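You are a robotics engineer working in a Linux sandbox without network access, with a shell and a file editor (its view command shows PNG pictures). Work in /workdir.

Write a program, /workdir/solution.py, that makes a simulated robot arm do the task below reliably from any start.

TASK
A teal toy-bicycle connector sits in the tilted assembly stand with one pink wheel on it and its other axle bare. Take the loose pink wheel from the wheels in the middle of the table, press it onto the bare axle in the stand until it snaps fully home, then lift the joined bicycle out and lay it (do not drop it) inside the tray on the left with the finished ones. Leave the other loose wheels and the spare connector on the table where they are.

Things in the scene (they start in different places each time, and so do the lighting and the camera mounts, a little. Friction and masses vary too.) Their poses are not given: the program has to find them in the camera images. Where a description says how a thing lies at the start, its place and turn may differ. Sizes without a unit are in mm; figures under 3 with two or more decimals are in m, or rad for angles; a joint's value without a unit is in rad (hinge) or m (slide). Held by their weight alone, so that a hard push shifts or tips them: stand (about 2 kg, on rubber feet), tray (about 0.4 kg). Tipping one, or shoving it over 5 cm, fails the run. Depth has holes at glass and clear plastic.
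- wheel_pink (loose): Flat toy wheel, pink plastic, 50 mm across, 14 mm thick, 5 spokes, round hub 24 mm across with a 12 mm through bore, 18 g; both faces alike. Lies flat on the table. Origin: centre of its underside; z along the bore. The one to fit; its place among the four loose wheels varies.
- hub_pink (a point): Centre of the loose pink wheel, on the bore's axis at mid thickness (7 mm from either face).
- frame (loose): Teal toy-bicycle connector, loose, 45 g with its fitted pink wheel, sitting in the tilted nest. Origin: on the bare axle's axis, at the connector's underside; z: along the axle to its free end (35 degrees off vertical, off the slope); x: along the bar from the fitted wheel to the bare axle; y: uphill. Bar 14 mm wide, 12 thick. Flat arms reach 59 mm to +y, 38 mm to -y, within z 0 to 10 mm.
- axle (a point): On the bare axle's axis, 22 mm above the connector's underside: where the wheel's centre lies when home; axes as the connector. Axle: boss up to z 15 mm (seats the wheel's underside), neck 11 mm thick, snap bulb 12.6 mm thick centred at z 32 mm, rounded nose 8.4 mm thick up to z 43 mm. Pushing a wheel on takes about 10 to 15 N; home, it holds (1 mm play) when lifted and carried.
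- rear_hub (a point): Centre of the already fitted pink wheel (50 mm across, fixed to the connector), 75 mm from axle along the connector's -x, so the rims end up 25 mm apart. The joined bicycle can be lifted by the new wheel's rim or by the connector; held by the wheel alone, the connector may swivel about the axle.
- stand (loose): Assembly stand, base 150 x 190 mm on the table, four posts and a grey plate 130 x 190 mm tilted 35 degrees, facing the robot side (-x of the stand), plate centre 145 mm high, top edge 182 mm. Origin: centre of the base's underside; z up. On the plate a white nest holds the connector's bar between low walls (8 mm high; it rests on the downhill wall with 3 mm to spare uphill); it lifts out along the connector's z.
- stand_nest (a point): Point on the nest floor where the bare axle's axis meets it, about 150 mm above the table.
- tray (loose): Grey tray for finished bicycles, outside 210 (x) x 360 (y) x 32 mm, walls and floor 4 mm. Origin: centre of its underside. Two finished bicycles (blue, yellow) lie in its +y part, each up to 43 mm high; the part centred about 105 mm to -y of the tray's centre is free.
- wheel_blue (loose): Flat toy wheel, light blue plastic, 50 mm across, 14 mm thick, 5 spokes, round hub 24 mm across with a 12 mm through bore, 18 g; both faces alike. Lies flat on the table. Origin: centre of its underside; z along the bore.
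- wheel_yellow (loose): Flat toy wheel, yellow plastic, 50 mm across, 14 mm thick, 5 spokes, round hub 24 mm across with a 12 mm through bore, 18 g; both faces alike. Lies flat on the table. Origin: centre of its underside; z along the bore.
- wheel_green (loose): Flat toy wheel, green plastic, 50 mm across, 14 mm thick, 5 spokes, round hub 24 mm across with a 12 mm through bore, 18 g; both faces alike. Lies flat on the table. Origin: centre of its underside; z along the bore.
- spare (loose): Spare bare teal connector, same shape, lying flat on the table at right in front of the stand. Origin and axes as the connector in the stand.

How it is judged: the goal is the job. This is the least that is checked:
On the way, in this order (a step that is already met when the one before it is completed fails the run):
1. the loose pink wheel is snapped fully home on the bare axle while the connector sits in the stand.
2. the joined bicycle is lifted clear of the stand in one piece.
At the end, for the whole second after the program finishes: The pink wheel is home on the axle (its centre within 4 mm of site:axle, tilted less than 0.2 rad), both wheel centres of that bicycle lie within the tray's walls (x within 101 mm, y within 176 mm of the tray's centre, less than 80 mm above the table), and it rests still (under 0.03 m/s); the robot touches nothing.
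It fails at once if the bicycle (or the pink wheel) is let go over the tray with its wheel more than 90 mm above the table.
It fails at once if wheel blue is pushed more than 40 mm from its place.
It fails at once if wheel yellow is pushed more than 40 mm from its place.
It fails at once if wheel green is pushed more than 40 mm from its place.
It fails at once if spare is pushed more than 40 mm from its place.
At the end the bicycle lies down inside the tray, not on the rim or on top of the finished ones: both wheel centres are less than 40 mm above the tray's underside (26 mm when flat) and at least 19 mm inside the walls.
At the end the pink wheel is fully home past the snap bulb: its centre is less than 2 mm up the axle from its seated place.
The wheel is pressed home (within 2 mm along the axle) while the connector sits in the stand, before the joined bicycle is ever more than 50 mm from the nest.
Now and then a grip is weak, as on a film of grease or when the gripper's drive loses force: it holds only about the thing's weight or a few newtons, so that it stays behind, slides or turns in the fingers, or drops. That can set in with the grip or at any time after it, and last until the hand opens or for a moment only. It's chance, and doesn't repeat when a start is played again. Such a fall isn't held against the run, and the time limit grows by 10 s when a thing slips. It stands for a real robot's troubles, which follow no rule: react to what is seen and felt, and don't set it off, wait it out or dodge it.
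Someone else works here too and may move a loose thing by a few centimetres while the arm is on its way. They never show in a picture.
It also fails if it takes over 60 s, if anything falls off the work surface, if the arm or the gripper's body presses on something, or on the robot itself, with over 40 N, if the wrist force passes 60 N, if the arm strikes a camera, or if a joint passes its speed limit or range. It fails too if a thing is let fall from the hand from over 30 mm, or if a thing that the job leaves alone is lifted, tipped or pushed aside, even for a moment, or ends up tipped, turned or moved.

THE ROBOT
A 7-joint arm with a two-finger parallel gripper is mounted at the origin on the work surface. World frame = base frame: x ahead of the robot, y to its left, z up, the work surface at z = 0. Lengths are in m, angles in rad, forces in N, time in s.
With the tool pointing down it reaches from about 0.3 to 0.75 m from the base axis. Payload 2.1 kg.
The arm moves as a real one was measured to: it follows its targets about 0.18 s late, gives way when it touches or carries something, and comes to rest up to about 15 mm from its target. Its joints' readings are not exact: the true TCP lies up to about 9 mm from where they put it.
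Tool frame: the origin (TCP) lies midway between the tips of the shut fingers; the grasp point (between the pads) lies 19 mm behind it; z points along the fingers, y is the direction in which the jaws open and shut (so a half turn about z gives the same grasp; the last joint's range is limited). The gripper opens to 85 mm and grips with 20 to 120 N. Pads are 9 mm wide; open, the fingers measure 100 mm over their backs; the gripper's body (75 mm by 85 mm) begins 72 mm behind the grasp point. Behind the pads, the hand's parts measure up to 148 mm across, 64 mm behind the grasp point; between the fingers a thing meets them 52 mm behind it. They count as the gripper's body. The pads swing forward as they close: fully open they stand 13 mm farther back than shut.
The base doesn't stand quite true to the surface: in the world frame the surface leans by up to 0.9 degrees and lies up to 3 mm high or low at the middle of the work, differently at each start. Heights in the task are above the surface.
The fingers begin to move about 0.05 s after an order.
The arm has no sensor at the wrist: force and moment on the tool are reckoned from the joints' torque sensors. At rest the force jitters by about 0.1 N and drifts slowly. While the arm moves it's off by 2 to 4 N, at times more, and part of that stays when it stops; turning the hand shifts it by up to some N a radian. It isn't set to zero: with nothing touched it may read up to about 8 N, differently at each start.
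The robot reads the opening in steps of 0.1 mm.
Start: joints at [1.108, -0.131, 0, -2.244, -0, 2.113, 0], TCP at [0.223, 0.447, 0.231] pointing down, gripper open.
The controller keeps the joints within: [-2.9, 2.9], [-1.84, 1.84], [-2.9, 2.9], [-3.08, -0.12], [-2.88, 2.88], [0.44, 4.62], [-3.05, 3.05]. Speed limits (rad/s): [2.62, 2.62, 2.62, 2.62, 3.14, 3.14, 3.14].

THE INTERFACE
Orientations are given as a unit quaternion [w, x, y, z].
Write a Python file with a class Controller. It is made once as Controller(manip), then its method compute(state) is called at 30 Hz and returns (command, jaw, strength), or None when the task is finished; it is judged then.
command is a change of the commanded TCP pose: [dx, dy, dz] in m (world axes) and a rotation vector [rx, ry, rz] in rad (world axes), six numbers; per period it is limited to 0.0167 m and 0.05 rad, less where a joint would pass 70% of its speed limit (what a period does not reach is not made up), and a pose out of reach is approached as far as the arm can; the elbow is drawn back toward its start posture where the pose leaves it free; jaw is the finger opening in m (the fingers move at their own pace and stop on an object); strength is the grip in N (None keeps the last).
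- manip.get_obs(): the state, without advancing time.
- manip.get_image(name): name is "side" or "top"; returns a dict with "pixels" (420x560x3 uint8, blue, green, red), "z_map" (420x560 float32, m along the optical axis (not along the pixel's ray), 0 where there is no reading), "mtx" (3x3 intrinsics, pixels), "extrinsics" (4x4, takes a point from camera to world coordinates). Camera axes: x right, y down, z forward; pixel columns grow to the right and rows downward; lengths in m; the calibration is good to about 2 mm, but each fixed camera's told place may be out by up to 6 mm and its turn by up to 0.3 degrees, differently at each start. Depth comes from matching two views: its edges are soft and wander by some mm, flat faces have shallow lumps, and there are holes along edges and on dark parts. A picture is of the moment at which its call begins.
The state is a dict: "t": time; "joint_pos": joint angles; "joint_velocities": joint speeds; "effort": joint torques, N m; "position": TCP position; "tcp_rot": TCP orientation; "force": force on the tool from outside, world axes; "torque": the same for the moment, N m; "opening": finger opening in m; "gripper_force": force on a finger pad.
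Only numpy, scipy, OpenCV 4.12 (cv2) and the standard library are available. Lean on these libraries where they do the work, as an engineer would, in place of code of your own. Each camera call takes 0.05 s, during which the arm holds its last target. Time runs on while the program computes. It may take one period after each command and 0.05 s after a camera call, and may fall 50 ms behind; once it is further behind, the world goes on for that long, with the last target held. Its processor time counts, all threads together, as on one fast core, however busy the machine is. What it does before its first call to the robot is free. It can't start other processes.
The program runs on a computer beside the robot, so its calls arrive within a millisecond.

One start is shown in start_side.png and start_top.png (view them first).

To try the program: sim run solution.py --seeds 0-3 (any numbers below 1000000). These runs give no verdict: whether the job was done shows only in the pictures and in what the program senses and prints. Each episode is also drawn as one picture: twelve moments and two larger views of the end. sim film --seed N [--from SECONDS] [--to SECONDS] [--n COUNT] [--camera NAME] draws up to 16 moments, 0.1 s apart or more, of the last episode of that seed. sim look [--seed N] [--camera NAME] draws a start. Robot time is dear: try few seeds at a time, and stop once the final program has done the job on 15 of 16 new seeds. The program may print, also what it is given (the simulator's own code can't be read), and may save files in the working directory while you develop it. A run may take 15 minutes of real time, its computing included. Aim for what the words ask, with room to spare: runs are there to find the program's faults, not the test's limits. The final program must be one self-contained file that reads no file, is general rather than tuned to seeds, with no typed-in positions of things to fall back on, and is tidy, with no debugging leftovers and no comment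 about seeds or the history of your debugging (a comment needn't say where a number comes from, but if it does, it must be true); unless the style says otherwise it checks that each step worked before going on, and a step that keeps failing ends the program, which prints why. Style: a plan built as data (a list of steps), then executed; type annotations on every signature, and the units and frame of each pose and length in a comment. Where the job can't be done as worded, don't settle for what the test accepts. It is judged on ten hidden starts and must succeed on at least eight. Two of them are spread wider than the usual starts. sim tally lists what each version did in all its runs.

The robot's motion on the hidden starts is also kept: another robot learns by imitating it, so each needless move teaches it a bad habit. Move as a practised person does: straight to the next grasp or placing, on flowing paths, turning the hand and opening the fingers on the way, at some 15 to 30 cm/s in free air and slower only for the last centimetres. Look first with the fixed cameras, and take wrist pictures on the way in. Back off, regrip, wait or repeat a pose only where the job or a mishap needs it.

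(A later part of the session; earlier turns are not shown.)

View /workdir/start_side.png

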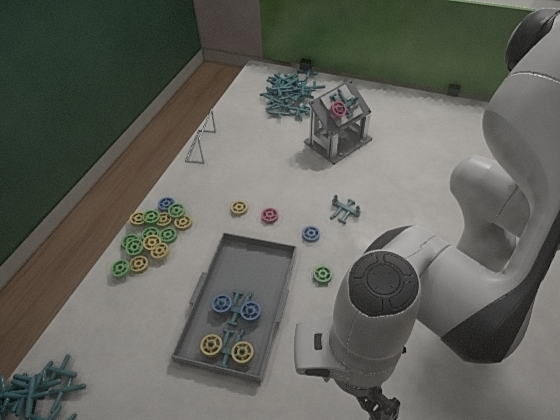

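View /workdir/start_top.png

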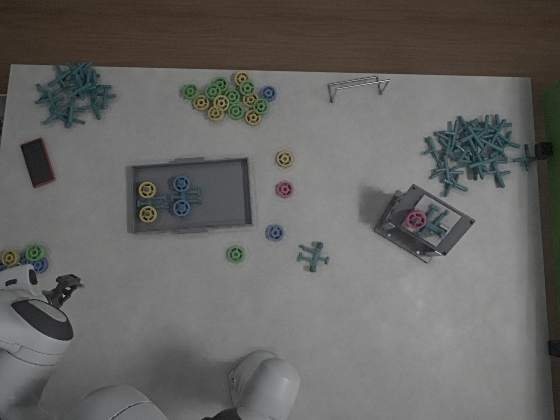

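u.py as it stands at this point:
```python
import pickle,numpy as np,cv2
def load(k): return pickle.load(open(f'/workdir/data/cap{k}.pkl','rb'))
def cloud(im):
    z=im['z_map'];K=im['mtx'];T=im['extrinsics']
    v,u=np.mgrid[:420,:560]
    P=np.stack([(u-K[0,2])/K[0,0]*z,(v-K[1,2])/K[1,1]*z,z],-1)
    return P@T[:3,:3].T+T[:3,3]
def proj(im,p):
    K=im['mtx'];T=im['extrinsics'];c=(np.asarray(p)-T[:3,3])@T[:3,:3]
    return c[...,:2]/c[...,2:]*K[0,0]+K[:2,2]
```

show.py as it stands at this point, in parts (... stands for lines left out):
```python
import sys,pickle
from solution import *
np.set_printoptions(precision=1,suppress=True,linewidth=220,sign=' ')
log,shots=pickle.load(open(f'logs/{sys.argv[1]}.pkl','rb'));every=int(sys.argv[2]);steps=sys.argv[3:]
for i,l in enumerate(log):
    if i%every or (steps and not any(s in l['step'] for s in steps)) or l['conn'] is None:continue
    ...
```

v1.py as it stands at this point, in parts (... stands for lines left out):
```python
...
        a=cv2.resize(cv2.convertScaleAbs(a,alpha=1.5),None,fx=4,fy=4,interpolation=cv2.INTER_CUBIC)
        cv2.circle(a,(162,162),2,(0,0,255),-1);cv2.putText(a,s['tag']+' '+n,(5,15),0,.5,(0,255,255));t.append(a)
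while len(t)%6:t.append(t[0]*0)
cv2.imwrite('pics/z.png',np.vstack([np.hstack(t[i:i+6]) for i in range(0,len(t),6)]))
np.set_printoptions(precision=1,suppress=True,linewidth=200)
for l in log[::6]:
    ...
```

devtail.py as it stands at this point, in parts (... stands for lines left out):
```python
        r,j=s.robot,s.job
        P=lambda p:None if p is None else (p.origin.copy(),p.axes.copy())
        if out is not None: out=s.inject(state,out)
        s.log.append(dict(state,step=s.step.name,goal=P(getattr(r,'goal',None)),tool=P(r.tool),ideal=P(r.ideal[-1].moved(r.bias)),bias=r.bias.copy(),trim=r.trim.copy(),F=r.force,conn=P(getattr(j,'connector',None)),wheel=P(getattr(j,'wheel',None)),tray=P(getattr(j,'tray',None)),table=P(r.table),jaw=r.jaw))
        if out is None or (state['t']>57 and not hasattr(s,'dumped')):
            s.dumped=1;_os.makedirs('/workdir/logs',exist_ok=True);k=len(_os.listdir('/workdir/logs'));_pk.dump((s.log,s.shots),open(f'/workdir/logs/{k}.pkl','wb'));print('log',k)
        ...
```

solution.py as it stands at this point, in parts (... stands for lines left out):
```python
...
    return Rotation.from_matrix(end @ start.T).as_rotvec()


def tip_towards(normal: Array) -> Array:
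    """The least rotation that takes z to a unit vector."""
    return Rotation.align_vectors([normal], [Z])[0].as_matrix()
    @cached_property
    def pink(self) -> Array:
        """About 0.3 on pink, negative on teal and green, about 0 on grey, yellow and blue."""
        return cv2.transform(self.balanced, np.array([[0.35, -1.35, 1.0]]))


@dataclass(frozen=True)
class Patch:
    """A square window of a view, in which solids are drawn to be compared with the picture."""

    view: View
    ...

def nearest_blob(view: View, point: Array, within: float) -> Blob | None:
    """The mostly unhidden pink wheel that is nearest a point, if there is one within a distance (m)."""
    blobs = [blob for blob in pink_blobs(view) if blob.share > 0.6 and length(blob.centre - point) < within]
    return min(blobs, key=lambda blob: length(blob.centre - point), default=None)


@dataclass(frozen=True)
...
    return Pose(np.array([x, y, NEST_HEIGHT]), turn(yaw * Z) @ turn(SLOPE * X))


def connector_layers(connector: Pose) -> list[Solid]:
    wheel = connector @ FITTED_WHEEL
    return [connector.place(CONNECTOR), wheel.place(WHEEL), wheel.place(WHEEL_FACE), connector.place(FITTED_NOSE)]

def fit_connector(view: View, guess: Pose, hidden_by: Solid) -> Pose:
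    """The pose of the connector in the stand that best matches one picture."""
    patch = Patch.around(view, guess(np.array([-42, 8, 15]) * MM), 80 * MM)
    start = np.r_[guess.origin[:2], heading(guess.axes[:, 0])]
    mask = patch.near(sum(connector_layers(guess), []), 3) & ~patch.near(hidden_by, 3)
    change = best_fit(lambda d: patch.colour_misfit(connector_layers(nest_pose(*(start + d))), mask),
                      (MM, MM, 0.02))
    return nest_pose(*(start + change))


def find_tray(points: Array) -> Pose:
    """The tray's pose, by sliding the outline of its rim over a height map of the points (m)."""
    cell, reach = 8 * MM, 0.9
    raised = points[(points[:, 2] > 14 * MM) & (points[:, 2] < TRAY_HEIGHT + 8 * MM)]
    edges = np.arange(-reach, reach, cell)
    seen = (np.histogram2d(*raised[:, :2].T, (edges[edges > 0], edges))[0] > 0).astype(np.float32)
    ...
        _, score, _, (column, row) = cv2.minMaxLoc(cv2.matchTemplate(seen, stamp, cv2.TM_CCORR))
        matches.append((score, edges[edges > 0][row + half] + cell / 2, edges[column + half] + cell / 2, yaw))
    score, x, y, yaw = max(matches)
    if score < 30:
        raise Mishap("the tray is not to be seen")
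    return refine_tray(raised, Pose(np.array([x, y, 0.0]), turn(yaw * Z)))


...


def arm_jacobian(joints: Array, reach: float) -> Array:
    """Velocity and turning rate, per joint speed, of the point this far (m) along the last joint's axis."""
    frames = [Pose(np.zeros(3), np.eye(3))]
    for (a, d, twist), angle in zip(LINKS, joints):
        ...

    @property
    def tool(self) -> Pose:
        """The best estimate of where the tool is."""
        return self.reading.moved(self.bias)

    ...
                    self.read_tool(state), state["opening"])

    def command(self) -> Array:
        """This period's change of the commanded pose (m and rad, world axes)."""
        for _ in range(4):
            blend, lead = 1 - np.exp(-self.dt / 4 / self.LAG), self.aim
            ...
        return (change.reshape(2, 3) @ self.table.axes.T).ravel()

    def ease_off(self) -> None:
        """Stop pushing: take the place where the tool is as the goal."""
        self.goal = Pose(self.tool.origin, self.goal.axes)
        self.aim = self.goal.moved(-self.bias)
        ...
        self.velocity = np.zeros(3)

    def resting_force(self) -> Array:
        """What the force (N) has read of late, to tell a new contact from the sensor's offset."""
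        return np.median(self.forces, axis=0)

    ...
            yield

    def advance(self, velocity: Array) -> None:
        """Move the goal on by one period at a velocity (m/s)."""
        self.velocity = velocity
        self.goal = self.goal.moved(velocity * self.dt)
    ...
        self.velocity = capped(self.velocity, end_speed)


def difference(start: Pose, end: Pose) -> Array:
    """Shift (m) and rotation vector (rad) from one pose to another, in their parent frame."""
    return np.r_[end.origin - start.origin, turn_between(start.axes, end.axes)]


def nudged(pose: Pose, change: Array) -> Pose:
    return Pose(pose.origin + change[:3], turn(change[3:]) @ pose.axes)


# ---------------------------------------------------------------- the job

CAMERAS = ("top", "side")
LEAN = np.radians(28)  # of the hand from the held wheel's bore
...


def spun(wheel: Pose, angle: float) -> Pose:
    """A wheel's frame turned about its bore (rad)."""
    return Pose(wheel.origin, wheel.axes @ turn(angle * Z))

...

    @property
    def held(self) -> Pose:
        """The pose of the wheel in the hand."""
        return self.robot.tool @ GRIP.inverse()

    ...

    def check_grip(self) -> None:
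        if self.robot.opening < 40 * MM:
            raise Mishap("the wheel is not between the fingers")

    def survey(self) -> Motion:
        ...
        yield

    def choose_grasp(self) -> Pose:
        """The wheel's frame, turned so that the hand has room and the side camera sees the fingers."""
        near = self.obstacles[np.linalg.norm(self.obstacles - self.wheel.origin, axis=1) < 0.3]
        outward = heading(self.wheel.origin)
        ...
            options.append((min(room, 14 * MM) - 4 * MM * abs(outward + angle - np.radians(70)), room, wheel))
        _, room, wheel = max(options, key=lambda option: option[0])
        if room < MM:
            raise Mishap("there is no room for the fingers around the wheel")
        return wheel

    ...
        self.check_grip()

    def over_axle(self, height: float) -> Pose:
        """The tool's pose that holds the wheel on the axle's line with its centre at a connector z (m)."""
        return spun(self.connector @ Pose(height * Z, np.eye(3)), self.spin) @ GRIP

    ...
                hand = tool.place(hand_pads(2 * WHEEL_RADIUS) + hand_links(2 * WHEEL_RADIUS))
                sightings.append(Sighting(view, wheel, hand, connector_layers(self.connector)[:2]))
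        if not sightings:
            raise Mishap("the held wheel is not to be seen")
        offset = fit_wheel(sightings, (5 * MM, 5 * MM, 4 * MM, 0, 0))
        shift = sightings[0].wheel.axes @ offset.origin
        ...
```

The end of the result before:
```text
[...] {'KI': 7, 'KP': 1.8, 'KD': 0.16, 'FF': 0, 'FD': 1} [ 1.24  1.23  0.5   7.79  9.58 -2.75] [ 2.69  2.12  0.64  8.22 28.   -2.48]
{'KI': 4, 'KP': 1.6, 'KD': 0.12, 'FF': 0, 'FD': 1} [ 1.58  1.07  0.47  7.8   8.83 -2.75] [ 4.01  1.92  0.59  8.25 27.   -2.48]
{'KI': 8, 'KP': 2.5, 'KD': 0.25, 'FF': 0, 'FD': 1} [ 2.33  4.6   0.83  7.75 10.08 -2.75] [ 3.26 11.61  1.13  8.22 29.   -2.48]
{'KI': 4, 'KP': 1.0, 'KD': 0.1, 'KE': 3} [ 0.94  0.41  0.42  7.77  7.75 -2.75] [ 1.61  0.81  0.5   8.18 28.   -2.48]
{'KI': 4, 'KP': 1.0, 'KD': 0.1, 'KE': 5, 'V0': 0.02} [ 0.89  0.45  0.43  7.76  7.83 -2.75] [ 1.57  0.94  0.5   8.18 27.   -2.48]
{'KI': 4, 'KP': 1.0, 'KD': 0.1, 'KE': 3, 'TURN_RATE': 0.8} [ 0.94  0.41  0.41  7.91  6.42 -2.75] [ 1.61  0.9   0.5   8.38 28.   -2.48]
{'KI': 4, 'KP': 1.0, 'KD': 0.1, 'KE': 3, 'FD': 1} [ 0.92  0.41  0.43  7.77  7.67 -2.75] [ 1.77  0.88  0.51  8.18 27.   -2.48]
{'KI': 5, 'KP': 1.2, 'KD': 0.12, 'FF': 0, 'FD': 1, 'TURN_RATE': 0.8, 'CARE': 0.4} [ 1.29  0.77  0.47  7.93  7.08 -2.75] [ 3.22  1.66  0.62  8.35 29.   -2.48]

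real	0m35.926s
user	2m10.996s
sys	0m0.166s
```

```bash
cd /workdir; sim film --seed 0 --from 11.4 --to 15.5 --n 16 --camera side; cat > crops.py <<'E'
import sys
from u import *
log,shots=pickle.load(open(f'logs/{sys.argv[1]}.pkl','rb'));t=[]
N=int(sys.argv[2]) if len(sys.argv)>2 else 50
for im in shots:
    if im['st']['t']<.3 or (len(sys.argv)>3 and not any(s in im['step'] for s in sys.argv[3:])):continue
    u,v=proj(im,im['st']['position']).astype(int)
    a=cv2.copyMakeBorder(im['pixels'],200,200,200,200,0)[v+200-N:v+200+N,u+200-N:u+200+N]
    a=cv2.resize(cv2.convertScaleAbs(a,alpha=1.4),(320,320),interpolation=cv2.INTER_CUBIC);cv2.putText(a,f"{im['st']['t']:.1f} {im['name']} {im['step']}",(3,14),0,.45,(0,0,255));t.append(a)
while len(t)%6:t.append(t[0]*0)
cv2.imwrite('pics/z.png',np.vstack([np.hstack(t[i:i+6]) for i in range(0,len(t),6)]))
E
python3 crops.py 0
```

View /workdir/pics/z.png

```text
picture: /workdir/pics/part_0_0.png
```

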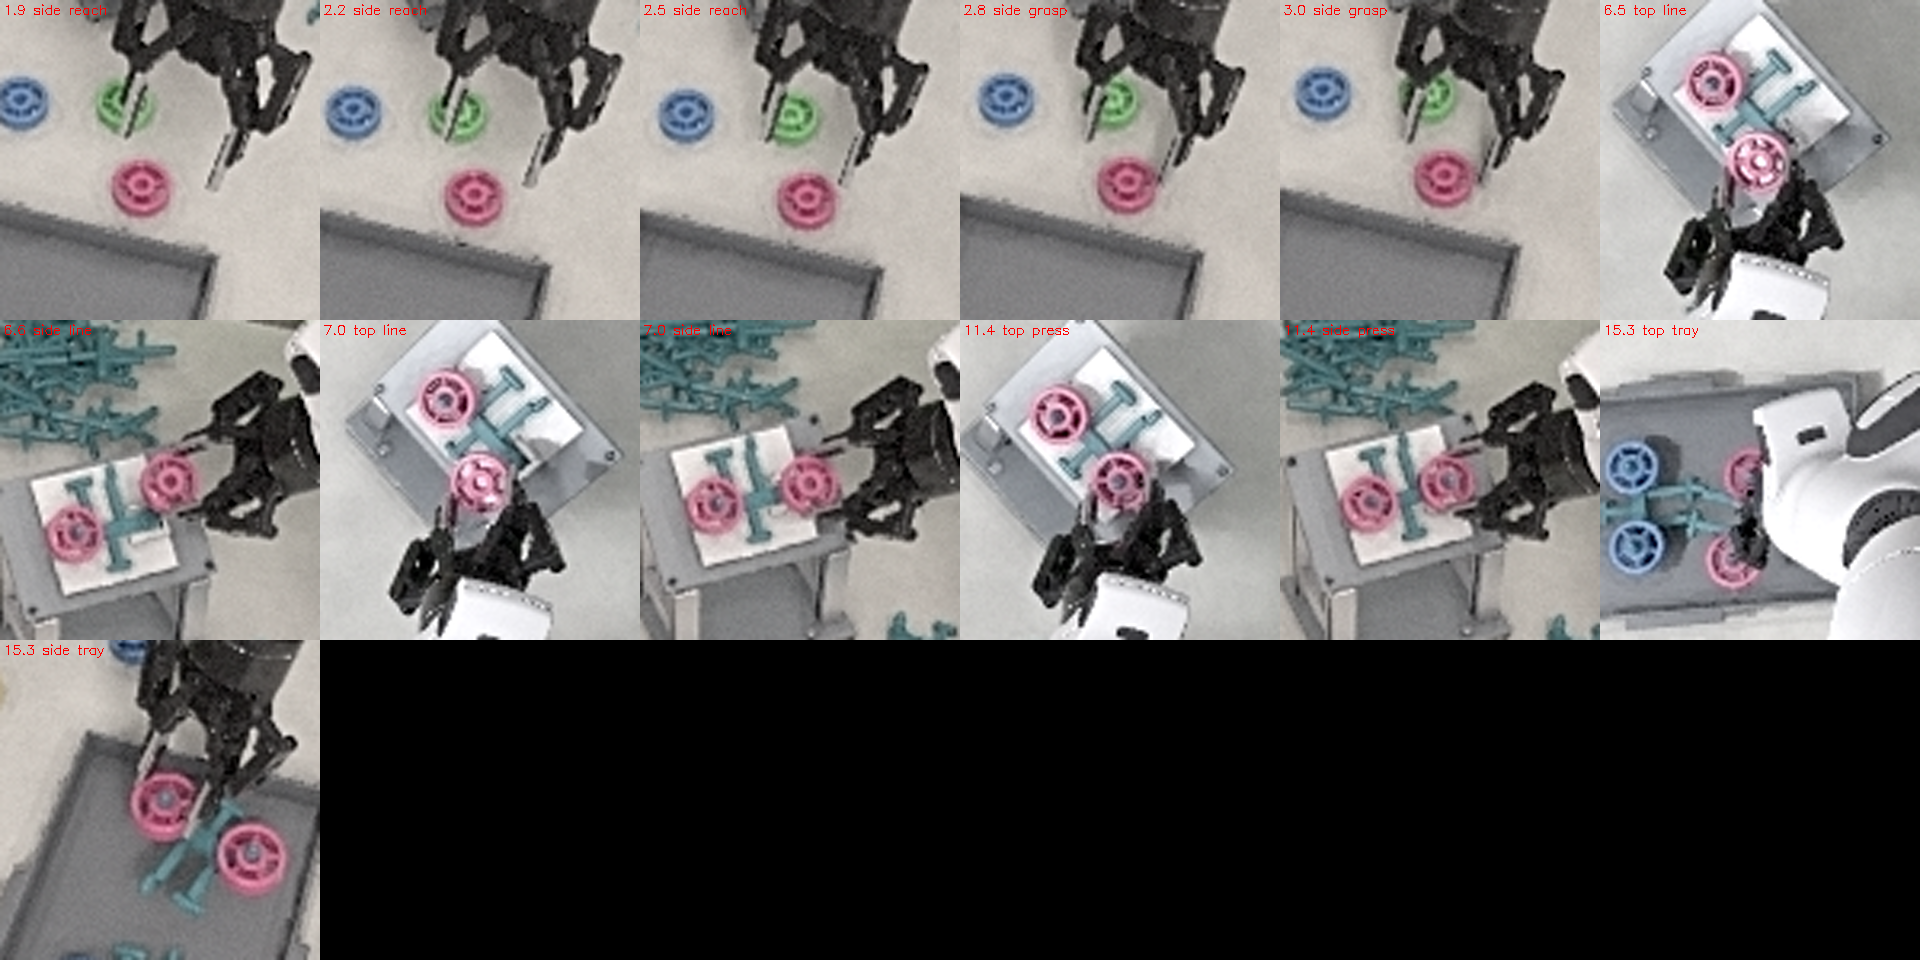

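```bash
cd /workdir; cat > part2.py <<'E'


# ---------------------------------------------------------------- the robot

CAMERAS = ("top", "side")
LINKS = [(0, 0.333, 0), (0, 0, -1), (0, 0.316, 1), (0.0825, 0, 1), (-0.0825, 0.384, -1), (0, 0, 1),
         (0.088, 0, 1)]  # modified Denavit-Hartenberg a (m), d (m) and twist (quarter turns)
FLANGE_REACH, TCP_REACH = 0.107, 0.2984  # m along the last joint's axis
# The arm's stiffness and friction, fitted to its measured motion:
JOINT_STIFFNESS = np.array([34, 25, 42, 21, 30, 21, 8.5])  # N m/rad
FLANGE_STIFFNESS = np.array([365] * 3 + [16] * 3)  # N/m and N m/rad
JOINT_FRICTION = np.array([0.52, 1.0, 0.46, 1.06, 0.84, 0.41, 0.49])  # N m


def arm_jacobian(joints: Array, reach: float) -> Array:
    """Velocity and turning rate, per joint speed, of the point this far (m) along the last joint's axis."""
    frames = [Pose(np.zeros(3), np.eye(3))]
    for (a, d, twist), angle in zip(LINKS, joints):
        twisted = turn(twist * np.pi / 2 * X)
        frames.append(frames[-1] @ Pose(a * X + d * twisted[:, 2], twisted @ turn(angle * Z)))
    axes = np.array([frame.axes[:, 2] for frame in frames[1:]])
    levers = frames[-1](reach * Z) - np.array([frame.origin for frame in frames[1:]])
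    return np.vstack([np.cross(axes, levers).T, axes.T])


class Robot:
    """Leads the tool to a goal pose and takes pictures, all in the table frame.

    The arm is soft and its joints stick, so it misses its targets.  They are therefore shifted by
    what friction is expected to take, and by PID feedback on how the arm differs from an ideal one
    that only lags.
    """

    LAG = 0.06  # s, each of the ideal arm's three stages
    GAIN_P, GAIN_I, GAIN_D = 1.0, 4.0, 0.1  # 1, 1/s, s
    ACCELERATION = 0.6  # m/s^2
    TURN_RATE = 1.1  # rad/s
    BUMP = 22.0  # N; more than this in free air is a collision

    def __init__(self, manip: Any) -> None:
        self.manip = manip
        self.table = Pose(np.zeros(3), np.eye(3))  # world frame
        self.camera_fix = dict.fromkeys(CAMERAS, self.table)  # from each camera's told frame to the table frame
        self.bias = np.zeros(3)  # m, from the TCP as the joints give it to the TCP as the cameras see it
        self.jaw = 85 * MM
        self.time = 0.0
        self.forces: deque[Array] = deque(maxlen=15)
        self.soft = np.zeros((3, 3))  # projects onto the directions in which the arm may give way
        self.velocity = np.zeros(3)  # m/s, of the goal
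        self.integral = np.zeros(6)  # m and rad
        self.sticking = np.zeros(6)  # m and rad

    def start(self) -> None:
        """Find the table frame, which each camera sees a little differently, and take over the arm at rest."""
        planes = {name: table_plane(self.look(name)) for name in CAMERAS}
        self.table = plane_frame(np.mean(list(planes.values()), axis=0))
        self.camera_fix = {name: plane_frame(plane).inverse() for name, plane in planes.items()}
        self.sense(self.manip.get_obs())
        self.home = self.goal = self.sent = self.aim = self.reading
        self.ideal = [self.reading] * 3
        self.free_force = self.force

    def sense(self, state: dict[str, Any]) -> None:
        self.dt, self.time = min(state["t"] - self.time, 0.15), state["t"]
        self.reading = self.read_tool(state)
        self.joints, self.joint_speeds = state["joint_pos"], state["joint_velocities"]
        self.opening = state["opening"]
        self.force = state["force"] @ self.table.axes
        self.forces.append(self.force)

    def read_tool(self, state: dict[str, Any]) -> Pose:
        axes = Rotation.from_quat(state["tcp_rot"], scalar_first=True).as_matrix()
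        return self.table.inverse() @ Pose(state["position"], axes)

    @property
    def tool(self) -> Pose:
        """The best estimate of where the tool is."""
        return self.reading.moved(self.bias)

    @property
    def tool_velocity(self) -> Array:
        """m/s, as measured."""
        return arm_jacobian(self.joints, TCP_REACH)[:3] @ self.joint_speeds

    @property
    def steady_force(self) -> Array:
        """What the force (N) has read of late, to tell a new contact from the sensor's offset."""
        return np.median(self.forces, axis=0)

    def look(self, name: str) -> View:
        state = self.manip.get_obs()
        image = self.manip.get_image(name)
        camera = Pose(image["extrinsics"][:3, 3], image["extrinsics"][:3, :3])
        return View(image["pixels"], image["z_map"], image["mtx"], self.camera_fix[name] @ camera,
                    self.read_tool(state), state["opening"])

    def command(self) -> Array:
        """This period's change of the commanded pose (m and rad, world axes)."""
        for _ in range(4):
            blend, lead = 1 - np.exp(-self.dt / 4 / self.LAG), self.aim
            for stage, pose in enumerate(self.ideal):
                self.ideal[stage] = lead = nudged(pose, blend * difference(pose, lead))
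        next_rate, ideal_rate = (difference(self.ideal[i + 1], self.ideal[i]) / self.LAG for i in (0, 1))
        jacobian, flange = (arm_jacobian(self.joints, reach) for reach in (TCP_REACH, FLANGE_REACH))
        rate = jacobian @ self.joint_speeds
        error, rate_error = difference(self.reading, self.ideal[2]), ideal_rate - rate
        error[:3] -= self.soft @ error[:3]
        rate_error[:3] -= self.soft @ rate_error[:3]

        wanted = self.joint_speeds + np.linalg.pinv(jacobian) @ (next_rate + 3 * error - rate)  # rad/s
        stiffness = np.diag(JOINT_STIFFNESS) + flange.T * FLANGE_STIFFNESS @ flange
        friction = 0.8 * JOINT_FRICTION * np.tanh(wanted / 0.015)
        self.sticking += 0.6 * (jacobian @ np.linalg.solve(stiffness, friction) - self.sticking)
        care = 1 / (1 + length(ideal_rate[:3]) / 0.15)  # feedback is milder at speed
        self.integral += care * self.GAIN_I * min(self.dt, 0.07) * error
        shift = self.sticking + self.integral + care * (self.GAIN_P * error + self.GAIN_D * rate_error)

        change = difference(self.sent, nudged(self.goal.moved(-self.bias), shift))
        change = np.r_[capped(change[:3], 0.0166), capped(change[3:], 0.049)]
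        self.sent = nudged(self.sent, change)
        self.aim = nudged(self.sent, -shift)
        return (change.reshape(2, 3) @ self.table.axes.T).ravel()

    def ease_off(self) -> None:
        """Stop pushing: take the place where the tool is as the goal."""
        self.goal = Pose(self.tool.origin, self.goal.axes)
        self.aim = self.goal.moved(-self.bias)
        self.ideal = [self.aim] * 3
        self.velocity = np.zeros(3)

    def wait(self, duration: float) -> Motion:
        end = self.time + duration
        self.velocity = np.zeros(3)
        while self.time < end:
            yield

    def advance(self, velocity: Array) -> None:
        """Move the goal on by one period at a velocity (m/s)."""
        self.velocity = velocity
        self.goal = self.goal.moved(velocity * self.dt)

    def sweep(self, via: Sequence[Array], end: Pose, speed: float, end_speed: float = 0.0,
              turning: tuple[float, float] = (0.0, 0.9)) -> Iterator[float]:
        """Flow to a pose on a Bezier curve with control points via (m), yielding the distance (m) left.

        Speeds are in m/s; turning gives the shares of the way between which the hand turns.
        """
        self.soft = np.zeros((3, 3))
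        start, pace = self.goal, length(self.velocity)
        onward = [start.origin + 0.25 * self.velocity] if pace > 0.06 else []
        controls = np.array([start.origin, *onward, *via, end.origin])
        curve = BPoly(controls[:, None], [0, 1])(np.linspace(0, 1, 80))
        travelled = np.r_[0, np.cumsum(np.linalg.norm(np.diff(curve, axis=0), axis=1))]
        total, twist = max(travelled[-1], MM), turn_between(start.axes, end.axes)
        speed = min(speed, self.TURN_RATE * total * np.ptp(turning) / (1.5 * length(twist) + 1e-6))
        done = 0.0
        while done < total:
            if done > 0.04 and length(self.force - self.free_force) > self.BUMP:
                self.ease_off()
                raise Mishap("the arm bumped into something")
            gain = self.ACCELERATION * self.dt
            braking = np.sqrt(end_speed ** 2 + self.ACCELERATION * (total - done))
            pace = np.clip(min(speed, braking), pace - 2 * gain, pace + gain)
            done = min(done + pace * self.dt, total)
            share = np.interp(done / total, turning, (0, 1))
            place = np.array([np.interp(done, travelled, values) for values in curve.T])
            self.velocity = (place - self.goal.origin) / max(self.dt, 1e-3)
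            self.goal = Pose(place, turn(twist * share ** 2 * (3 - 2 * share)) @ start.axes)
            yield total - done
        self.velocity = capped(self.velocity, end_speed)


# ---------------------------------------------------------------- the job

LEAN = np.radians(28)  # of the hand from the held wheel's bore
GRIP_AXES = turn(-LEAN * Y) @ turn(np.pi * X)
GRIP = Pose(1.5 * MM * Z + 8 * MM * GRIP_AXES[:, 2], GRIP_AXES)  # the tool, in the frame of the wheel it holds
OPEN = 70 * MM  # jaw opening around a wheel
HAND_BOXES = np.array([  # tool frame, open around a wheel: least and greatest x, |y|, z in mm
    [(-5, 35, -60), (5, 43, -4)], [(-14, 0, -135), (14, 70, -50)],
    [(-45, 0, -200), (45, 45, -91)], [(-65, 0, -400), (90, 90, -190)]]) * MM
STRENGTH = 80.0  # N
TRAVEL_SPEED = 0.28  # m/s
CREEP_SPEED = 0.035  # m/s
LINE_UP = ON_NOSE + 30 * MM  # connector z of the wheel's centre where the slow approach begins
HARDEST_PRESS = 21.0  # N; the stand may slide at about this
FREE_SPOT = np.array([0, -102, 0]) * MM  # tray frame
BICYCLE_MIDDLE = np.array([-37.5, 7, 0]) * MM  # connector frame
TRIES = 4


def spun(wheel: Pose, angle: float) -> Pose:
    """A wheel's frame turned about its bore (rad)."""
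    return Pose(wheel.origin, wheel.axes @ turn(angle * Z))


def clearances(tool: Pose, points: Array) -> Array:
    """Distance (m) from the open hand to each of some points."""
    local = tool.inverse()(points)
    local[:, 1] = np.abs(local[:, 1])
    outside = np.maximum(HAND_BOXES[:, 0] - local[:, None], local[:, None] - HAND_BOXES[:, 1]).clip(min=0)
    return np.linalg.norm(outside, axis=2).min(axis=1)


def openness(wheel: Pose, eye: Array) -> float:
    """Angle (rad) between the hand that holds a wheel and the line of sight from a camera's place (m)."""
    sight = wheel.origin - eye
    return float(np.arccos((wheel @ GRIP).axes[:, 2] @ sight / length(sight)))


def raised(point: Array, height: float) -> Array:
    """A point lifted to at least a height (m)."""
    return np.r_[point[:2], max(point[2], height)]


@dataclass(frozen=True)
class Step:
    name: str
    run: Callable[[], Motion]
    time_limit: float = 8.0  # s


class Job:
    """What is known about the scene, the steps of the job, and the plans made of them."""

    connector: Pose  # where it sits in the stand
    tray: Pose
    wheel: Pose  # the wheel to take hold of; x is where the fingers will point
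    eyes: dict[str, Array]  # the cameras' places, m
    spin: float  # rad, of the held wheel's frame about the axle
    swivel: float  # rad, of the carried connector about the held wheel's bore

    def __init__(self, robot: Robot) -> None:
        self.robot = robot
        self.grip = GRIP  # the tool in the held wheel's frame
        self.obstacles = np.zeros((0, 3))  # m
        self.on_axle = False  # the wheel is threaded on the axle in the stand
        self.joined = False  # it has been pressed home
        self.in_tray = False  # the bicycle has been seen lying in the tray
        self.aloft = False  # opening the hand would let something fall
        self.last_look = 0.0  # s

    # ---- plans

    def plan(self) -> list[Step]:
        """The steps that are left, given what is known."""
        if self.in_tray:
            return []
        steps = []
        if not self.aloft:
            steps += [Step("reach for the wheel", self.reach), Step("grasp the wheel", self.grasp)]
        if not self.joined and not self.on_axle:
            steps += [Step("carry the wheel to the axle", self.carry_to_axle),
                      Step("line the wheel up", self.line_up)]
        if not self.joined:
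            steps += [Step("press the wheel home", self.press_home)]
        return steps + [Step("lift the bicycle out", self.lift_out),
                        Step("carry the bicycle to the tray", self.carry_to_tray),
                        Step("lay the bicycle down", self.lay_down),
                        Step("let go", self.let_go),
                        Step("find the parts", self.find_parts)]

    def recovery(self, failed: Step, failures: int) -> list[Step]:
        """The steps that lead from a failed step to a known state, from which to plan again."""
        let_go, find_parts = Step("let go", self.let_go), Step("find the parts", self.find_parts)
        self.aloft = self.aloft and self.holding
        if failed.run == self.survey:
            return [failed]
        if failed.run == self.find_parts:
            return [Step("stand back", self.stand_back), find_parts]
        if not self.aloft:
            return [let_go, Step("let things settle", self.settle), find_parts]
        if failures >= 2 and not self.joined:
            return [Step("put the wheel back", self.put_back), let_go, find_parts]
        return [Step("back off", self.back_off)]

    # ---- the hand

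    @property
    def held(self) -> Pose:
        """The pose of the wheel in the hand."""
        return self.robot.tool @ self.grip.inverse()

    @property
    def holding(self) -> bool:
        return 40 * MM < self.robot.opening < 54 * MM

    def check_grip(self) -> None:
        if not self.holding:
            raise Mishap("the wheel is not between the fingers")

    def carrying(self, motion: Iterator[Any]) -> Motion:
        """A motion during which the wheel must stay in the hand."""
        for _ in motion:
            yield
            self.check_grip()

    def hand_in(self, view: View) -> Solid:
        """The gripper where it is believed to be in a picture."""
        opening = max(view.opening, 2 * WHEEL_RADIUS)
        return view.tool.moved(self.robot.bias).place(hand_pads(opening) + hand_links(opening))

    def cruise_height(self, end: Array) -> float:
        """The height (m) for a path's control points, so that the way to a point (m) is clear."""
        line = np.linspace(self.robot.goal.origin, end, 20)[:, :2]
        if length(line[-1] - line[0]) < 0.08:
            return 0.0
        stand = self.connector(BICYCLE_MIDDLE)[:2]
        return 0.3 if np.linalg.norm(line - stand, axis=1).min() < 0.15 else 0.15

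    # ---- looking

    def look_due(self, interval: float) -> bool:
        """Whether this long (s) has passed since the last look on the move."""
        due = self.robot.time - self.last_look > interval
        if due:
            self.last_look = self.robot.time
        return due

    def survey(self) -> Motion:
        """Locate everything, and shift the cameras so that they agree on the connector's place."""
        robot = self.robot
        robot.start()
        yield
        views, poses = {name: robot.look(name) for name in CAMERAS}, {}
        for name, view in views.items():
            fitted = nearest_fitted_wheel(view)
            if fitted:
                poses[name] = fit_connector(view, guess_connector(view, fitted), [])
        if not poses:
            raise Mishap("no pink wheel is to be seen in the stand")
        self.connector = mean_nest_pose(list(poses.values()))
        for name, pose in poses.items():
            shift = self.connector(BICYCLE_MIDDLE) - pose(BICYCLE_MIDDLE)
            robot.camera_fix[name] = robot.camera_fix[name].moved(shift)
            views[name] = replace(views[name], camera=views[name].camera.moved(shift))
        self.eyes = {name: view.camera.origin for name, view in views.items()}
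        tray = find_tray(views["top"]) or find_tray(views["side"])
        if tray is None:
            raise Mishap("the tray is not to be seen")
        self.tray = tray
        self.take_stock(views)

    def find_parts(self) -> Motion:
        self.take_stock({name: self.robot.look(name) for name in CAMERAS})
        yield

    def take_stock(self, views: dict[str, View]) -> None:
        """Tell from the pink wheels how far the job has come and which wheel to take hold of."""
        self.update_obstacles(views["top"])
        groups = group_blobs(list(views.values()))
        if self.joined:
            self.take_stock_of_bicycle(groups)
            return
        self.follow_stand(list(views.values()), [])
        fitted = self.connector(FITTED_WHEEL.origin)
        loose = [group for group in groups if length(group[0][1].centre - fitted) > 0.025]
        if not loose:
            raise Mishap("the loose pink wheel is not to be seen")
        self.wheel = self.locate_wheel(loose[0])
        place = self.connector.inverse()(self.wheel.origin)
        self.on_axle = length(place[:2]) < 12 * MM and place[2] < ON_NOSE + 5 * MM
        if self.on_axle:
            self.wheel = Pose(self.wheel.origin, self.connector.axes)
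        self.resting_place = self.wheel if self.wheel.origin[2] < 0.02 else self.resting_place

    def take_stock_of_bicycle(self, groups: list[BlobGroup]) -> None:
        if len(groups) < 2:
            raise Mishap("the bicycle's two wheels are not to be seen")
        wheels = [self.locate_wheel(group) for group in groups[:2]]
        if abs(length(wheels[0].origin - wheels[1].origin) - WHEELBASE) > 15 * MM:
            self.joined = False
            raise Mishap("the bicycle has come apart")
        places = self.tray.inverse()(np.array([wheel.origin for wheel in wheels]))
        self.in_tray = bool(np.all(np.abs(places[:, :2]) < TRAY_HALF - 22 * MM) and np.all(places[:, 2] < 35 * MM))
        self.wheel = min(wheels, key=lambda wheel: length(wheel.origin - self.held.origin))

    def locate_wheel(self, group: BlobGroup) -> Pose:
        """The pose of a wheel that lies anywhere, on the table, in the tray or on the stand."""
        centre = np.mean([blob.centre for _, blob in group], axis=0)
        guess = Pose(centre, self.connector.axes if centre[2] > 0.09 else np.eye(3))
        for _ in range(2):
            guess = guess @ fit_wheel([Sighting(view, guess, self.hand_in(view), []) for view, _ in group],
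                                      (0.01, 0.01, 0.005, 0.15, 0.15))
        if guess.origin[2] < 11 * MM:
            return Pose(np.r_[guess.origin[:2], WHEEL_THICKNESS / 2], np.eye(3))
        return guess

    def update_obstacles(self, view: View) -> None:
        """Take the obstacles from a picture, and keep the known ones that the arm hides in it."""
        seen = obstacle_points(view)
        seen = seen[clearances(view.tool.moved(self.robot.bias), seen) > 0.02]
        columns, rows = np.clip(view.project(self.obstacles), 0, np.array(view.depth.shape[::-1]) - 1).astype(int).T
        hidden = view.depth[rows, columns] < view.camera.inverse()(self.obstacles)[:, 2] - 0.05
        self.obstacles = np.vstack([seen, self.obstacles[hidden]])

    def follow_stand(self, views: Sequence[View], held: Solid) -> bool:
        """Locate the connector again if its fitted wheel is no longer where it was; return whether so."""
        fitted = self.connector @ FITTED_WHEEL
        guesses = []
        for view in views:
            blob = nearest_fitted_wheel(view, fitted.origin)
            if blob:
                guesses.append((view, view.on_plane(blob.pixel, fitted.origin, Z) - fitted.origin))
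        if not guesses or min(length(shift) for _, shift in guesses) < 3.5 * MM:
            return False
        self.connector = mean_nest_pose([fit_connector(view, self.connector.moved(shift), self.hand_in(view) + held)
                                         for view, shift in guesses])
        return True

    def watch_hand(self, view: View) -> None:
        """Correct the arm's readings by where a picture shows the gripper."""
        for measure, gain in ((hand_shift, 0.8), (hand_range, 0.5)):
            shift = measure(view, view.tool.moved(self.robot.bias))
            if shift is not None:
                self.robot.bias = self.robot.bias + gain * shift

    def watch_wheel(self) -> float:
        """Find the hand and the wheel it reaches for again; return how far (m) that has moved."""
        for name in reversed(CAMERAS):
            view = self.robot.look(name)
            self.watch_hand(view)
            blob = nearest_blob(view, self.wheel.origin, 0.04 if self.joined or self.on_axle else 0.1)
            if blob:
                guess = Pose(view.on_plane(blob.pixel, self.wheel.origin, self.wheel.axes[:, 2]), self.wheel.axes)
                found = guess @ fit_wheel([Sighting(view, guess, self.hand_in(view), [])], (0.01, 0.01, 0, 0, 0))
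                moved, self.wheel = length(found.origin - self.wheel.origin), found
                return moved
        return 0.0

    def watch_held_wheel(self) -> bool:
        """Correct the arm's readings by where the cameras see the held wheel; return whether the stand moved."""
        robot = self.robot
        views = [robot.look(name) for name in CAMERAS]
        stand_moved = self.follow_stand(views, self.held.place(WHEEL))
        sightings = []
        for view in views:
            wheel = view.tool.moved(robot.bias) @ self.grip.inverse()
            if nearest_blob(view, wheel.origin, 25 * MM):
                sightings.append(Sighting(view, wheel, self.hand_in(view), connector_layers(self.connector)[:2]))
        if not sightings:
            raise Mishap("the held wheel is not to be seen")
        offset = fit_wheel(sightings, (5 * MM, 5 * MM, 4 * MM, 0, 0))
        robot.bias = robot.bias + sightings[0].wheel.axes @ offset.origin
        return stand_moved

    def watch_bicycle(self) -> None:
        """See how the carried connector has swivelled, and whether the tray is still in its place."""
        robot = self.robot
        for name in reversed(CAMERAS):
            view = robot.look(name)
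            self.watch_hand(view)
            tray = find_tray(view)
            if tray and length(tray(FREE_SPOT) - self.tray(FREE_SPOT)) > 12 * MM:
                self.tray = tray
            wheel = view.tool.moved(robot.bias) @ self.grip.inverse()
            for blob in view.blobs:
                place = wheel.inverse()(view.on_plane(blob.pixel, wheel.origin, wheel.axes[:, 2]))
                if abs(length(place) - WHEELBASE) < 20 * MM and length(blob.centre - wheel.origin) < 0.1:
                    self.swivel = heading(-place)
                    return
            if nearest_blob(view, self.connector(FITTED_WHEEL.origin), 15 * MM):
                self.joined = self.on_axle = False
                raise Mishap("the wheel came off and the connector stayed in the stand")
        raise Mishap("the bicycle's other wheel is not to be seen")

    # ---- taking hold

    def choose_grasp(self) -> Pose:
        """The wheel's frame, turned so that the hand has room and the side camera sees the fingers."""
        wheel = Pose(self.wheel.origin, tip_towards(self.wheel.axes[:, 2]))
        local = wheel.inverse()(self.obstacles)
        distance = np.linalg.norm(local, axis=1)
        near = self.obstacles[(distance > 36 * MM) & (distance < 0.3) & (local[:, 2] > 0)]
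        options = []
        for angle in heading(wheel.origin) + np.radians(np.arange(-50, 141, 10)):
            option = spun(wheel, angle)
            room = clearances(option @ GRIP, near).min(initial=1.0)
            view = min(openness(option, self.eyes["side"]), 0.8)
            options.append((min(room, 12 * MM) + 15 * MM * view - 4 * MM * abs(angle - np.radians(75)), room, option))
        _, room, best = max(options, key=lambda option: option[0])
        if room < 0.5 * MM:
            raise Mishap("there is no room for the fingers around the wheel")
        return best

    def reach(self) -> Motion:
        """Bring the open hand to just above the wheel, heading there anew whenever that is moved."""
        robot = self.robot
        robot.jaw, self.grip = OPEN, GRIP
        moved = True
        while moved:
            self.wheel = self.choose_grasp()
            start, normal = robot.goal.origin, self.wheel.axes[:, 2]
            above = (self.wheel @ GRIP).moved(25 * MM * normal)
            cruise = self.cruise_height(above.origin)
            via = [raised(start, cruise)] if start[2] < cruise else []
            via += [raised(above.origin + 0.02 * normal, max(cruise, start[2]))]
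            moved = False
            for left in robot.sweep(via, above, TRAVEL_SPEED, 1.5 * CREEP_SPEED, (0, 0.85)):
                yield
                if left < 0.12 and self.look_due(0.25) and self.watch_wheel() > 8 * MM:
                    moved = True
                    break

    def grasp(self) -> Motion:
        robot = self.robot
        normal = self.wheel.axes[:, 2]
        height = (robot.goal.origin - (self.wheel @ GRIP).origin) @ normal
        while True:
            grasp = self.wheel @ GRIP
            miss = robot.tool.origin - grasp.origin
            if length(miss) < 2.5 * MM:
                break
            if (robot.force - robot.steady_force) @ normal > 6:
                robot.ease_off()
                if miss @ normal > 5 * MM:
                    raise Mishap("a finger came down on something")
                robot.goal = robot.goal.moved(5 * MM * normal)
                break
            height = max(height - np.clip(5 * height, 0.02, 1.5 * CREEP_SPEED) * robot.dt, 0.0)
            robot.goal = grasp.moved(height * normal)
            yield
            if miss @ normal > 15 * MM and self.look_due(0.25) and self.watch_wheel() > 8 * MM:
                raise Mishap("the wheel has been moved")
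        robot.jaw = 0.0
        yield from robot.wait(0.3)
        self.check_grip()
        self.aloft = not self.on_axle or self.joined

    # ---- fitting the wheel

    def over_axle(self, height: float) -> Pose:
        """The tool's pose that holds the wheel on the axle's line with its centre at a connector z (m)."""
        return spun(self.connector @ Pose(height * Z, np.eye(3)), self.spin) @ self.grip

    def choose_spin(self) -> float:
        """The hand's turn (rad) about the axle that hides the wheel least from the cameras."""
        def merit(angle: float) -> float:
            angles = [openness(spun(self.connector, angle), eye) for eye in self.eyes.values()]
            return min(*angles, 0.7) + 0.2 * max(angles) - 0.15 * abs(angle - np.pi)
        return max(np.pi + np.radians(np.arange(-40, 41, 10)), key=merit)

    def carry_to_axle(self) -> Motion:
        robot = self.robot
        self.spin = self.choose_spin()
        start, before = robot.goal.origin, self.over_axle(LINE_UP)
        if length(before.origin - start) > 0.08:
            via = [raised(start + 0.04 * self.held.axes[:, 2], 0.22), before.origin + 0.07 * self.connector.axes[:, 2]]
        else:
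            via = [start + 0.03 * self.connector.axes[:, 2]] if self.held_place()[2] < ON_NOSE else []
        yield from self.carrying(robot.sweep(via, before, TRAVEL_SPEED, CREEP_SPEED, (0.08, 0.9)))

    def held_place(self) -> Array:
        """The held wheel's centre (m) in the connector frame."""
        return self.connector.inverse()(self.held.origin)

    def line_up(self) -> Motion:
        """Creep towards the axle's nose while the cameras bring the bore onto the axle's line."""
        robot = self.robot
        height, looks = LINE_UP, 0
        while True:
            place = self.held_place()
            lined_up = looks >= 2 and length(place[:2]) < 1.2 * MM
            if lined_up and place[2] < ON_NOSE + 10 * MM:
                return
            floor = ON_NOSE + (0 if lined_up else 4 * MM)
            height -= np.clip(4 * (height - floor), 0, CREEP_SPEED) * robot.dt
            robot.goal = self.over_axle(height)
            yield
            self.check_grip()
            if looks < 2 and self.look_due(0.4):
                looks += 1
                if self.watch_held_wheel():
                    height, looks, robot.velocity = LINE_UP, 0, np.zeros(3)
                    yield from self.carrying(robot.sweep([], self.over_axle(height), TRAVEL_SPEED / 2))

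    def press_home(self) -> Motion:
        """Push along the axle, giving way sideways, until the wheel has passed the bulb and stops on the boss."""
        robot = self.robot
        axis = self.connector.axes[:, 2]
        if self.on_axle:
            self.watch_held_wheel()
        rest, drag = robot.steady_force, 0.0
        try:
            while True:
                height, force = self.held_place()[2], robot.force - rest
                push = force @ axis
                sideways = force - push * axis
                threaded = height < ON_BULB + 3 * MM
                self.aloft = self.aloft and not threaded
                if height > SEAT + 4 * MM:
                    drag = max(drag, push)
                elif push > max(min(drag + 3, 15), 10) and abs(robot.tool_velocity @ axis) < 6 * MM:
                    break
                if push > HARDEST_PRESS:
                    break
                if push > 9 and not threaded:
                    raise Mishap("the wheel's face met the axle's nose")
                if height < SEAT - 4 * MM:
                    raise Mishap("the wheel slid in the fingers")
                robot.soft = np.eye(3) if threaded else np.outer(axis, axis)
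                robot.advance(-CREEP_SPEED * axis + 2 * MM * (sideways - capped(sideways, 1.5)))
                yield
                self.check_grip()
        finally:
            robot.ease_off()
        yield from robot.wait(0.05)
        self.watch_held_wheel()
        robot.ease_off()
        if self.held_place()[2] > SEAT + 3 * MM:
            raise Mishap("the wheel stopped short of home")
        self.on_axle = self.joined = self.aloft = True

    # ---- delivering the bicycle

    def lift_out(self) -> Motion:
        """Draw the bicycle out along its axles, level it, and head for the tray."""
        robot = self.robot
        start, normal = robot.goal.origin, self.held.axes[:, 2]
        above = Pose(self.tray(FREE_SPOT) + 0.1 * Z, turn(np.radians(70) * Z)) @ self.grip
        cruise = max(self.cruise_height(above.origin) - 0.05, 0.12)
        via = [start + 0.09 * normal, raised(start + 0.13 * normal, cruise), raised(above.origin, cruise)]
        total = None
        for left in robot.sweep(via, above, TRAVEL_SPEED, 0.0, (0.05, 0.62)):
            yield
            self.check_grip()
            total = total or left
            if left < 0.36 * total:
                break
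        self.watch_bicycle()

    def laid_pose(self) -> Pose:
        """The held wheel's frame with the bicycle lying across the tray's free part, for little turn of the hand."""
        now = heading((self.robot.goal @ self.grip.inverse()).axes[:, 0])
        across = heading(self.tray.axes[:, 0])

        def cost(yaw: float) -> float:
            return max(abs(wrap(yaw + self.swivel - across, np.pi)), 0.2) + 0.3 * abs(yaw - now)

        yaw = min(np.radians(np.arange(30, 121, 2)), key=cost)
        middle = turn((yaw + self.swivel) * Z) @ BICYCLE_MIDDLE
        return Pose(self.tray(FREE_SPOT) - middle + (TRAY_FLOOR + SEAT) * Z, turn(yaw * Z))

    def carry_to_tray(self) -> Motion:
        robot = self.robot
        moved = True
        while moved:
            self.spot = self.laid_pose()
            above = (self.spot @ self.grip).moved(0.035 * Z)
            via = [raised(above.origin, (above.origin[2] + 0.02 + robot.goal.origin[2]) / 2)]
            yield from self.carrying(robot.sweep(via, above, TRAVEL_SPEED, 2 * CREEP_SPEED))
            self.watch_bicycle()
            middle = spun(self.spot, self.swivel)(BICYCLE_MIDDLE) - self.tray(FREE_SPOT)
            moved = length(middle[:2]) > 10 * MM

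    def lower(self, wheel: Pose) -> Motion:
        """Lower what is held until it touches down, with the wheel expected at a pose."""
        robot = self.robot
        while True:
            height = self.held.origin[2] - wheel.origin[2]
            if (robot.force - robot.steady_force)[2] > (3 if height < 10 * MM else 7) or height < -8 * MM:
                break
            robot.soft = np.outer(Z, Z) * (height < 10 * MM)
            robot.advance(-Z * np.clip(4 * (robot.goal.origin[2] - (wheel @ self.grip).origin[2]),
                                       CREEP_SPEED / 2, 2 * CREEP_SPEED))
            yield
            self.check_grip()
        robot.ease_off()
        if height > 12 * MM:
            raise Mishap("it came down on something")
        self.aloft = False

    def lay_down(self) -> Motion:
        yield from self.lower(self.spot)

    def let_go(self) -> Motion:
        robot = self.robot
        robot.jaw = OPEN
        yield from robot.wait(0.25) if self.holding else ()
        clear = robot.goal.moved(0.07 * self.held.axes[:, 2] + 0.15 * robot.velocity)
        for _ in robot.sweep([], clear, TRAVEL_SPEED / 2):
            yield

    # ---- after a mishap

    def settle(self) -> Motion:
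        yield from self.robot.wait(0.4)

    def back_off(self) -> Motion:
        robot = self.robot
        yield from self.carrying(robot.sweep([], robot.goal.moved(0.025 * self.held.axes[:, 2]), TRAVEL_SPEED / 2))

    def put_back(self) -> Motion:
        """Lay a wheel that sits badly in the hand where it was found, to take it again."""
        robot = self.robot
        self.wheel = self.resting_place
        wheel = self.choose_grasp()
        above = (wheel @ GRIP).moved(0.04 * Z)
        via = [robot.goal.origin + 0.1 * self.connector.axes[:, 2], raised(above.origin, 0.25)]
        yield from self.carrying(robot.sweep(via, above, TRAVEL_SPEED, CREEP_SPEED))
        yield from self.lower(wheel.moved(0.008 * Z))

    def stand_back(self) -> Motion:
        """Go to the start pose, where the arm hides nothing."""
        robot = self.robot
        for _ in robot.sweep([raised(robot.goal.origin, 0.3)], robot.home, TRAVEL_SPEED):
            yield
        yield from robot.wait(0.3)


class Controller:
    """Works through the job's plan, and plans again after a mishap."""

    def __init__(self, manip: Any) -> None:
        self.robot = Robot(manip)
        self.job = Job(self.robot)
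        self.step = Step("survey the scene", self.job.survey)
        self.program = self.execute()

    def execute(self) -> Motion:
        steps, failures = deque([self.step]), Counter()
        while steps:
            self.step = step = steps.popleft()
            deadline = self.robot.time + step.time_limit
            try:
                for _ in step.run():
                    yield
                    if self.robot.time > deadline:
                        raise Mishap("it took too long")
            except Mishap as mishap:
                failures[step.name] += 1
                print(f"{self.robot.time:.1f} s, could not {step.name}: {mishap}")
                if failures[step.name] >= TRIES:
                    print(f"Giving up after {TRIES} tries.")
                    return
                steps = deque(self.job.recovery(step, failures[step.name]))
            steps = steps or deque(self.job.plan())
        print(f"{self.robot.time:.1f} s, the bicycle lies in the tray.")

    def compute(self, state: dict[str, Any]) -> tuple[Array, float, float] | None:
        self.robot.sense(state)
        try:
            next(self.program)
        except StopIteration:
            return None
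        return self.robot.command(), self.robot.jaw, STRENGTH
E
python3 - <<'E'
s=open('part1.py').read()
s=s.replace('''def tip_towards''','''def difference(start: Pose, end: Pose) -> Array:
    """Shift (m) and rotation vector (rad) from one pose to another, in their parent frame."""
    return np.r_[end.origin - start.origin, turn_between(start.axes, end.axes)]


def nudged(pose: Pose, change: Array) -> Pose:
    """A pose after a shift (m) and a turn (rad) in its parent frame."""
    return Pose(pose.origin + change[:3], turn(change[3:]) @ pose.axes)


def tip_towards''')
s=s.replace('''np.array([[0.35, -1.35, 1.0]]))
''','''np.array([[0.35, -1.35, 1.0]]))

    @cached_property
    def blobs(self) -> list[Blob]:
        return pink_blobs(self)
''')
s=s.replace('''    blobs = [blob for blob in pink_blobs(view) if blob.share > 0.6 and length(blob.centre - point) < within]
    return min(blobs, key=lambda blob: length(blob.centre - point), default=None)
''','''    blobs = [blob for blob in view.blobs if blob.share > 0.6 and length(blob.centre - point) < within]
    return min(blobs, key=lambda blob: length(blob.centre - point), default=None)


def nearest_fitted_wheel(view: View, last_seen: Array | None = None) -> Blob | None:
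    """The unhidden pink wheel at the height of the one fitted in the stand, near its last place (m) if known."""
    height = nest_pose(0, 0, 0)(FITTED_WHEEL.origin)[2]
    blobs = [blob for blob in view.blobs if blob.share > 0.8 and abs(blob.centre[2] - height) < 12 * MM]
    if last_seen is not None:
        blobs = [blob for blob in blobs if length(blob.centre - last_seen) < 0.06]
    return blobs[0] if blobs else None


BlobGroup = list[tuple[View, Blob]]  # one wheel in each picture that shows it


def group_blobs(views: Sequence[View]) -> list[BlobGroup]:
    groups: list[BlobGroup] = []
    for view in views:
        for blob in view.blobs:
            if blob.share > 0.6:
                same = [group for group in groups if length(group[0][1].centre - blob.centre) < 0.025]
                if same:
                    same[0].append((view, blob))
                else:
                    groups.append([(view, blob)])
    return sorted(groups, key=len, reverse=True)
''')
s=s.replace('''def connector_layers''','''def mean_nest_pose(poses: Sequence[Pose]) -> Pose:
    origin = np.mean([pose.origin for pose in poses], axis=0)
    return nest_pose(origin[0], origin[1], heading(sum(pose.axes[:, 0] for pose in poses)))


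def connector_layers''')
a=s.index("    patch = Patch.around(view, guess(np.array([-42");b=s.index("def find_tray")
s=s[:a]+'''    patch = Patch.around(view, guess(np.array([-42, 8, 15]) * MM), 80 * MM)
    place = np.r_[guess.origin[:2], heading(guess.axes[:, 0])]
    for _ in range(2):
        mask = patch.near(sum(connector_layers(nest_pose(*place)), []), 3) & ~patch.near(hidden_by, 3)
        place = place + best_fit(lambda change: patch.colour_misfit(connector_layers(nest_pose(*(place + change))), mask),
                                 (MM, MM, 0.02))
    return nest_pose(*place)


'''+s[b:]
s=s.replace('''def find_tray(points: Array) -> Pose:
    """The tray's pose, by sliding the outline of its rim over a height map of the points (m)."""
    cell, reach = 8 * MM, 0.9
''','''def find_tray(view: View) -> Pose | None:
    """The tray's pose, by sliding the outline of its rim over a map of what stands about as high."""
    points, cell, reach = view.cloud(2), 8 * MM, 0.9
''').replace('''    if score < 30:
        raise Mishap("the tray is not to be seen")
    return refine_tray(raised, Pose(np.array([x, y, 0.0]), turn(yaw * Z)))''','''    return refine_tray(raised, Pose(np.array([x, y, 0.0]), turn(yaw * Z))) if score > 30 else None''')
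open('part1.py','w').write(s)
d=open('devtail.py').read().replace("trim=r.trim.copy()","trim=r.integral.copy()").replace("ideal=P(r.ideal[-1].moved(r.bias))","ideal=P(r.ideal[-1].moved(r.bias)),grip=P(j.grip)")
open('devtail.py','w').write(d)
E
cat > touchtail.py <<'E'
def _grasp(self):
    robot=self.robot
    touching = GRIP.origin[2] + WHEEL_THICKNESS / 2 + pad_setback(OPEN) * np.cos(LEAN) - 4.5 * MM * np.sin(LEAN)
    while True:
        grasp=self.wheel@GRIP;height=robot.tool.origin[2]-grasp.origin[2]
        if height<8*MM:
            robot.soft=np.outer(Z,Z)
            if (robot.force-robot.steady_force)[2]>2.5:break
        robot.advance(-Z*np.interp(height,(5*MM,25*MM),(.012,.05)));robot.goal=Pose(np.r_[grasp.origin[:2],robot.goal.origin[2]],grasp.axes)
        yield
        if height>15*MM and self.look_due(.25):self.watch_wheel()
    print('touch: believed tip height mm',round((touching+height)*1e3,1),'bias',(robot.bias*1e3).round(1),'yaw',round(np.degrees(heading(self.wheel.axes[:,0]))))
    robot.bias=robot.bias-Z*(touching+height);robot.ease_off();robot.soft=np.zeros((3,3));robot.goal=grasp
    yield from robot.wait(.3);robot.jaw=0.;yield from robot.wait(.35);self.check_grip();self.aloft=True
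Job.grasp=_grasp
E
cat > mk.sh <<'E'
cat part1.py part2.py > solution.py; cat solution.py devtail.py "$@" > dev.py
E
sh mk.sh touchtail.py; sim run dev.py --seeds 1-3
```

```text
seed 1: stopped at 21.32 s: the force at the wrist passed 60 N (21.32 s, 0.09 s of it while the program computed)
  peaks (forces smoothed over 0.04 s; joint_speed as a share of its limit): {'wrist_N': 61.12, 'joint_speed': 0.64}
  printed:
    touch: believed tip height mm 0.5 bias [-1.1  6.3 -1.1] yaw 76
    9.5 s, could not press the wheel home: the wheel slid in the fingers
    11.1 s, could not reach for the wheel: there is no room for the fingers around the wheel
    21.1 s, could not grasp the wheel: it took too long
seed 2: stopped at 41.25 s: the program stopped with an error, or used up its computing time (41.25 s, 0.1 s of it while the program computed)
  peaks (forces smoothed over 0.04 s; joint_speed as a share of its limit): {'wrist_N': 22.07, 'joint_speed': 0.64}; upsets: ['wheel_pink was moved 19 mm at 2.5 s']
  printed:
    Traceback (most recent call last):
      File "/workdir/dev.py", line 1296, in compute
        s.dumped=1;_os.makedirs('/workdir/logs',exist_ok=True);k=len(_os.listdir('/workdir/logs'));_pk.dump((s.log,s.shots),open(f'/workdir/logs/{k}.pkl','wb'));print('log',k)
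                                                                                                   ~~~~~~~~^^^^^^^^^^^^^^^^^^^^^^^^^^^^^^^^^^^^^^^^^^^^^^^^^^^^^
    OSError: [Errno 27] File too large
    touch: believed tip height mm -5.7 bias [ 11.3  10.2 -10. ] yaw -5
    12.1 s, could not press the wheel home: the wheel slid in the fingers
    touch: believed tip height mm -14.7 bias [10.5  4.6 -2.5] yaw 96
    18.8 s, could not press the wheel home: the wheel stopped short of home
    touch: believed tip height mm -6.6 bias [10.2  6.4 -0.1] yaw 96
    23.7 s, could not press the wheel home: the wheel stopped short of home
    touch: believed tip height mm -0.9 bias [9.7 8.  1.1] yaw 95
    touch: believed tip height mm -14.8 bias [5.9 7.7 1.9] yaw 76
    41.2 s, the bicycle lies in the tray.
seed 3: ran (16.39 s, 0.19 s of it while the program computed)
  peaks (forces smoothed over 0.04 s; joint_speed as a share of its limit): {'wrist_N': 13.55, 'joint_speed': 0.6}; upsets: ['wheel_pink was moved 25 mm at 1.7 s']
  printed:
    touch: believed tip height mm -2.7 bias [2.9 1.7 0. ] yaw 122
    15.0 s, the bicycle lies in the tray.
    log 1
seed 1 drawn, picture: /workdir/pics/film_17_1.png
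seed 2 drawn, picture: /workdir/pics/film_17_2.png
seed 3 drawn, picture: /workdir/pics/film_17_3.png
3 run
```

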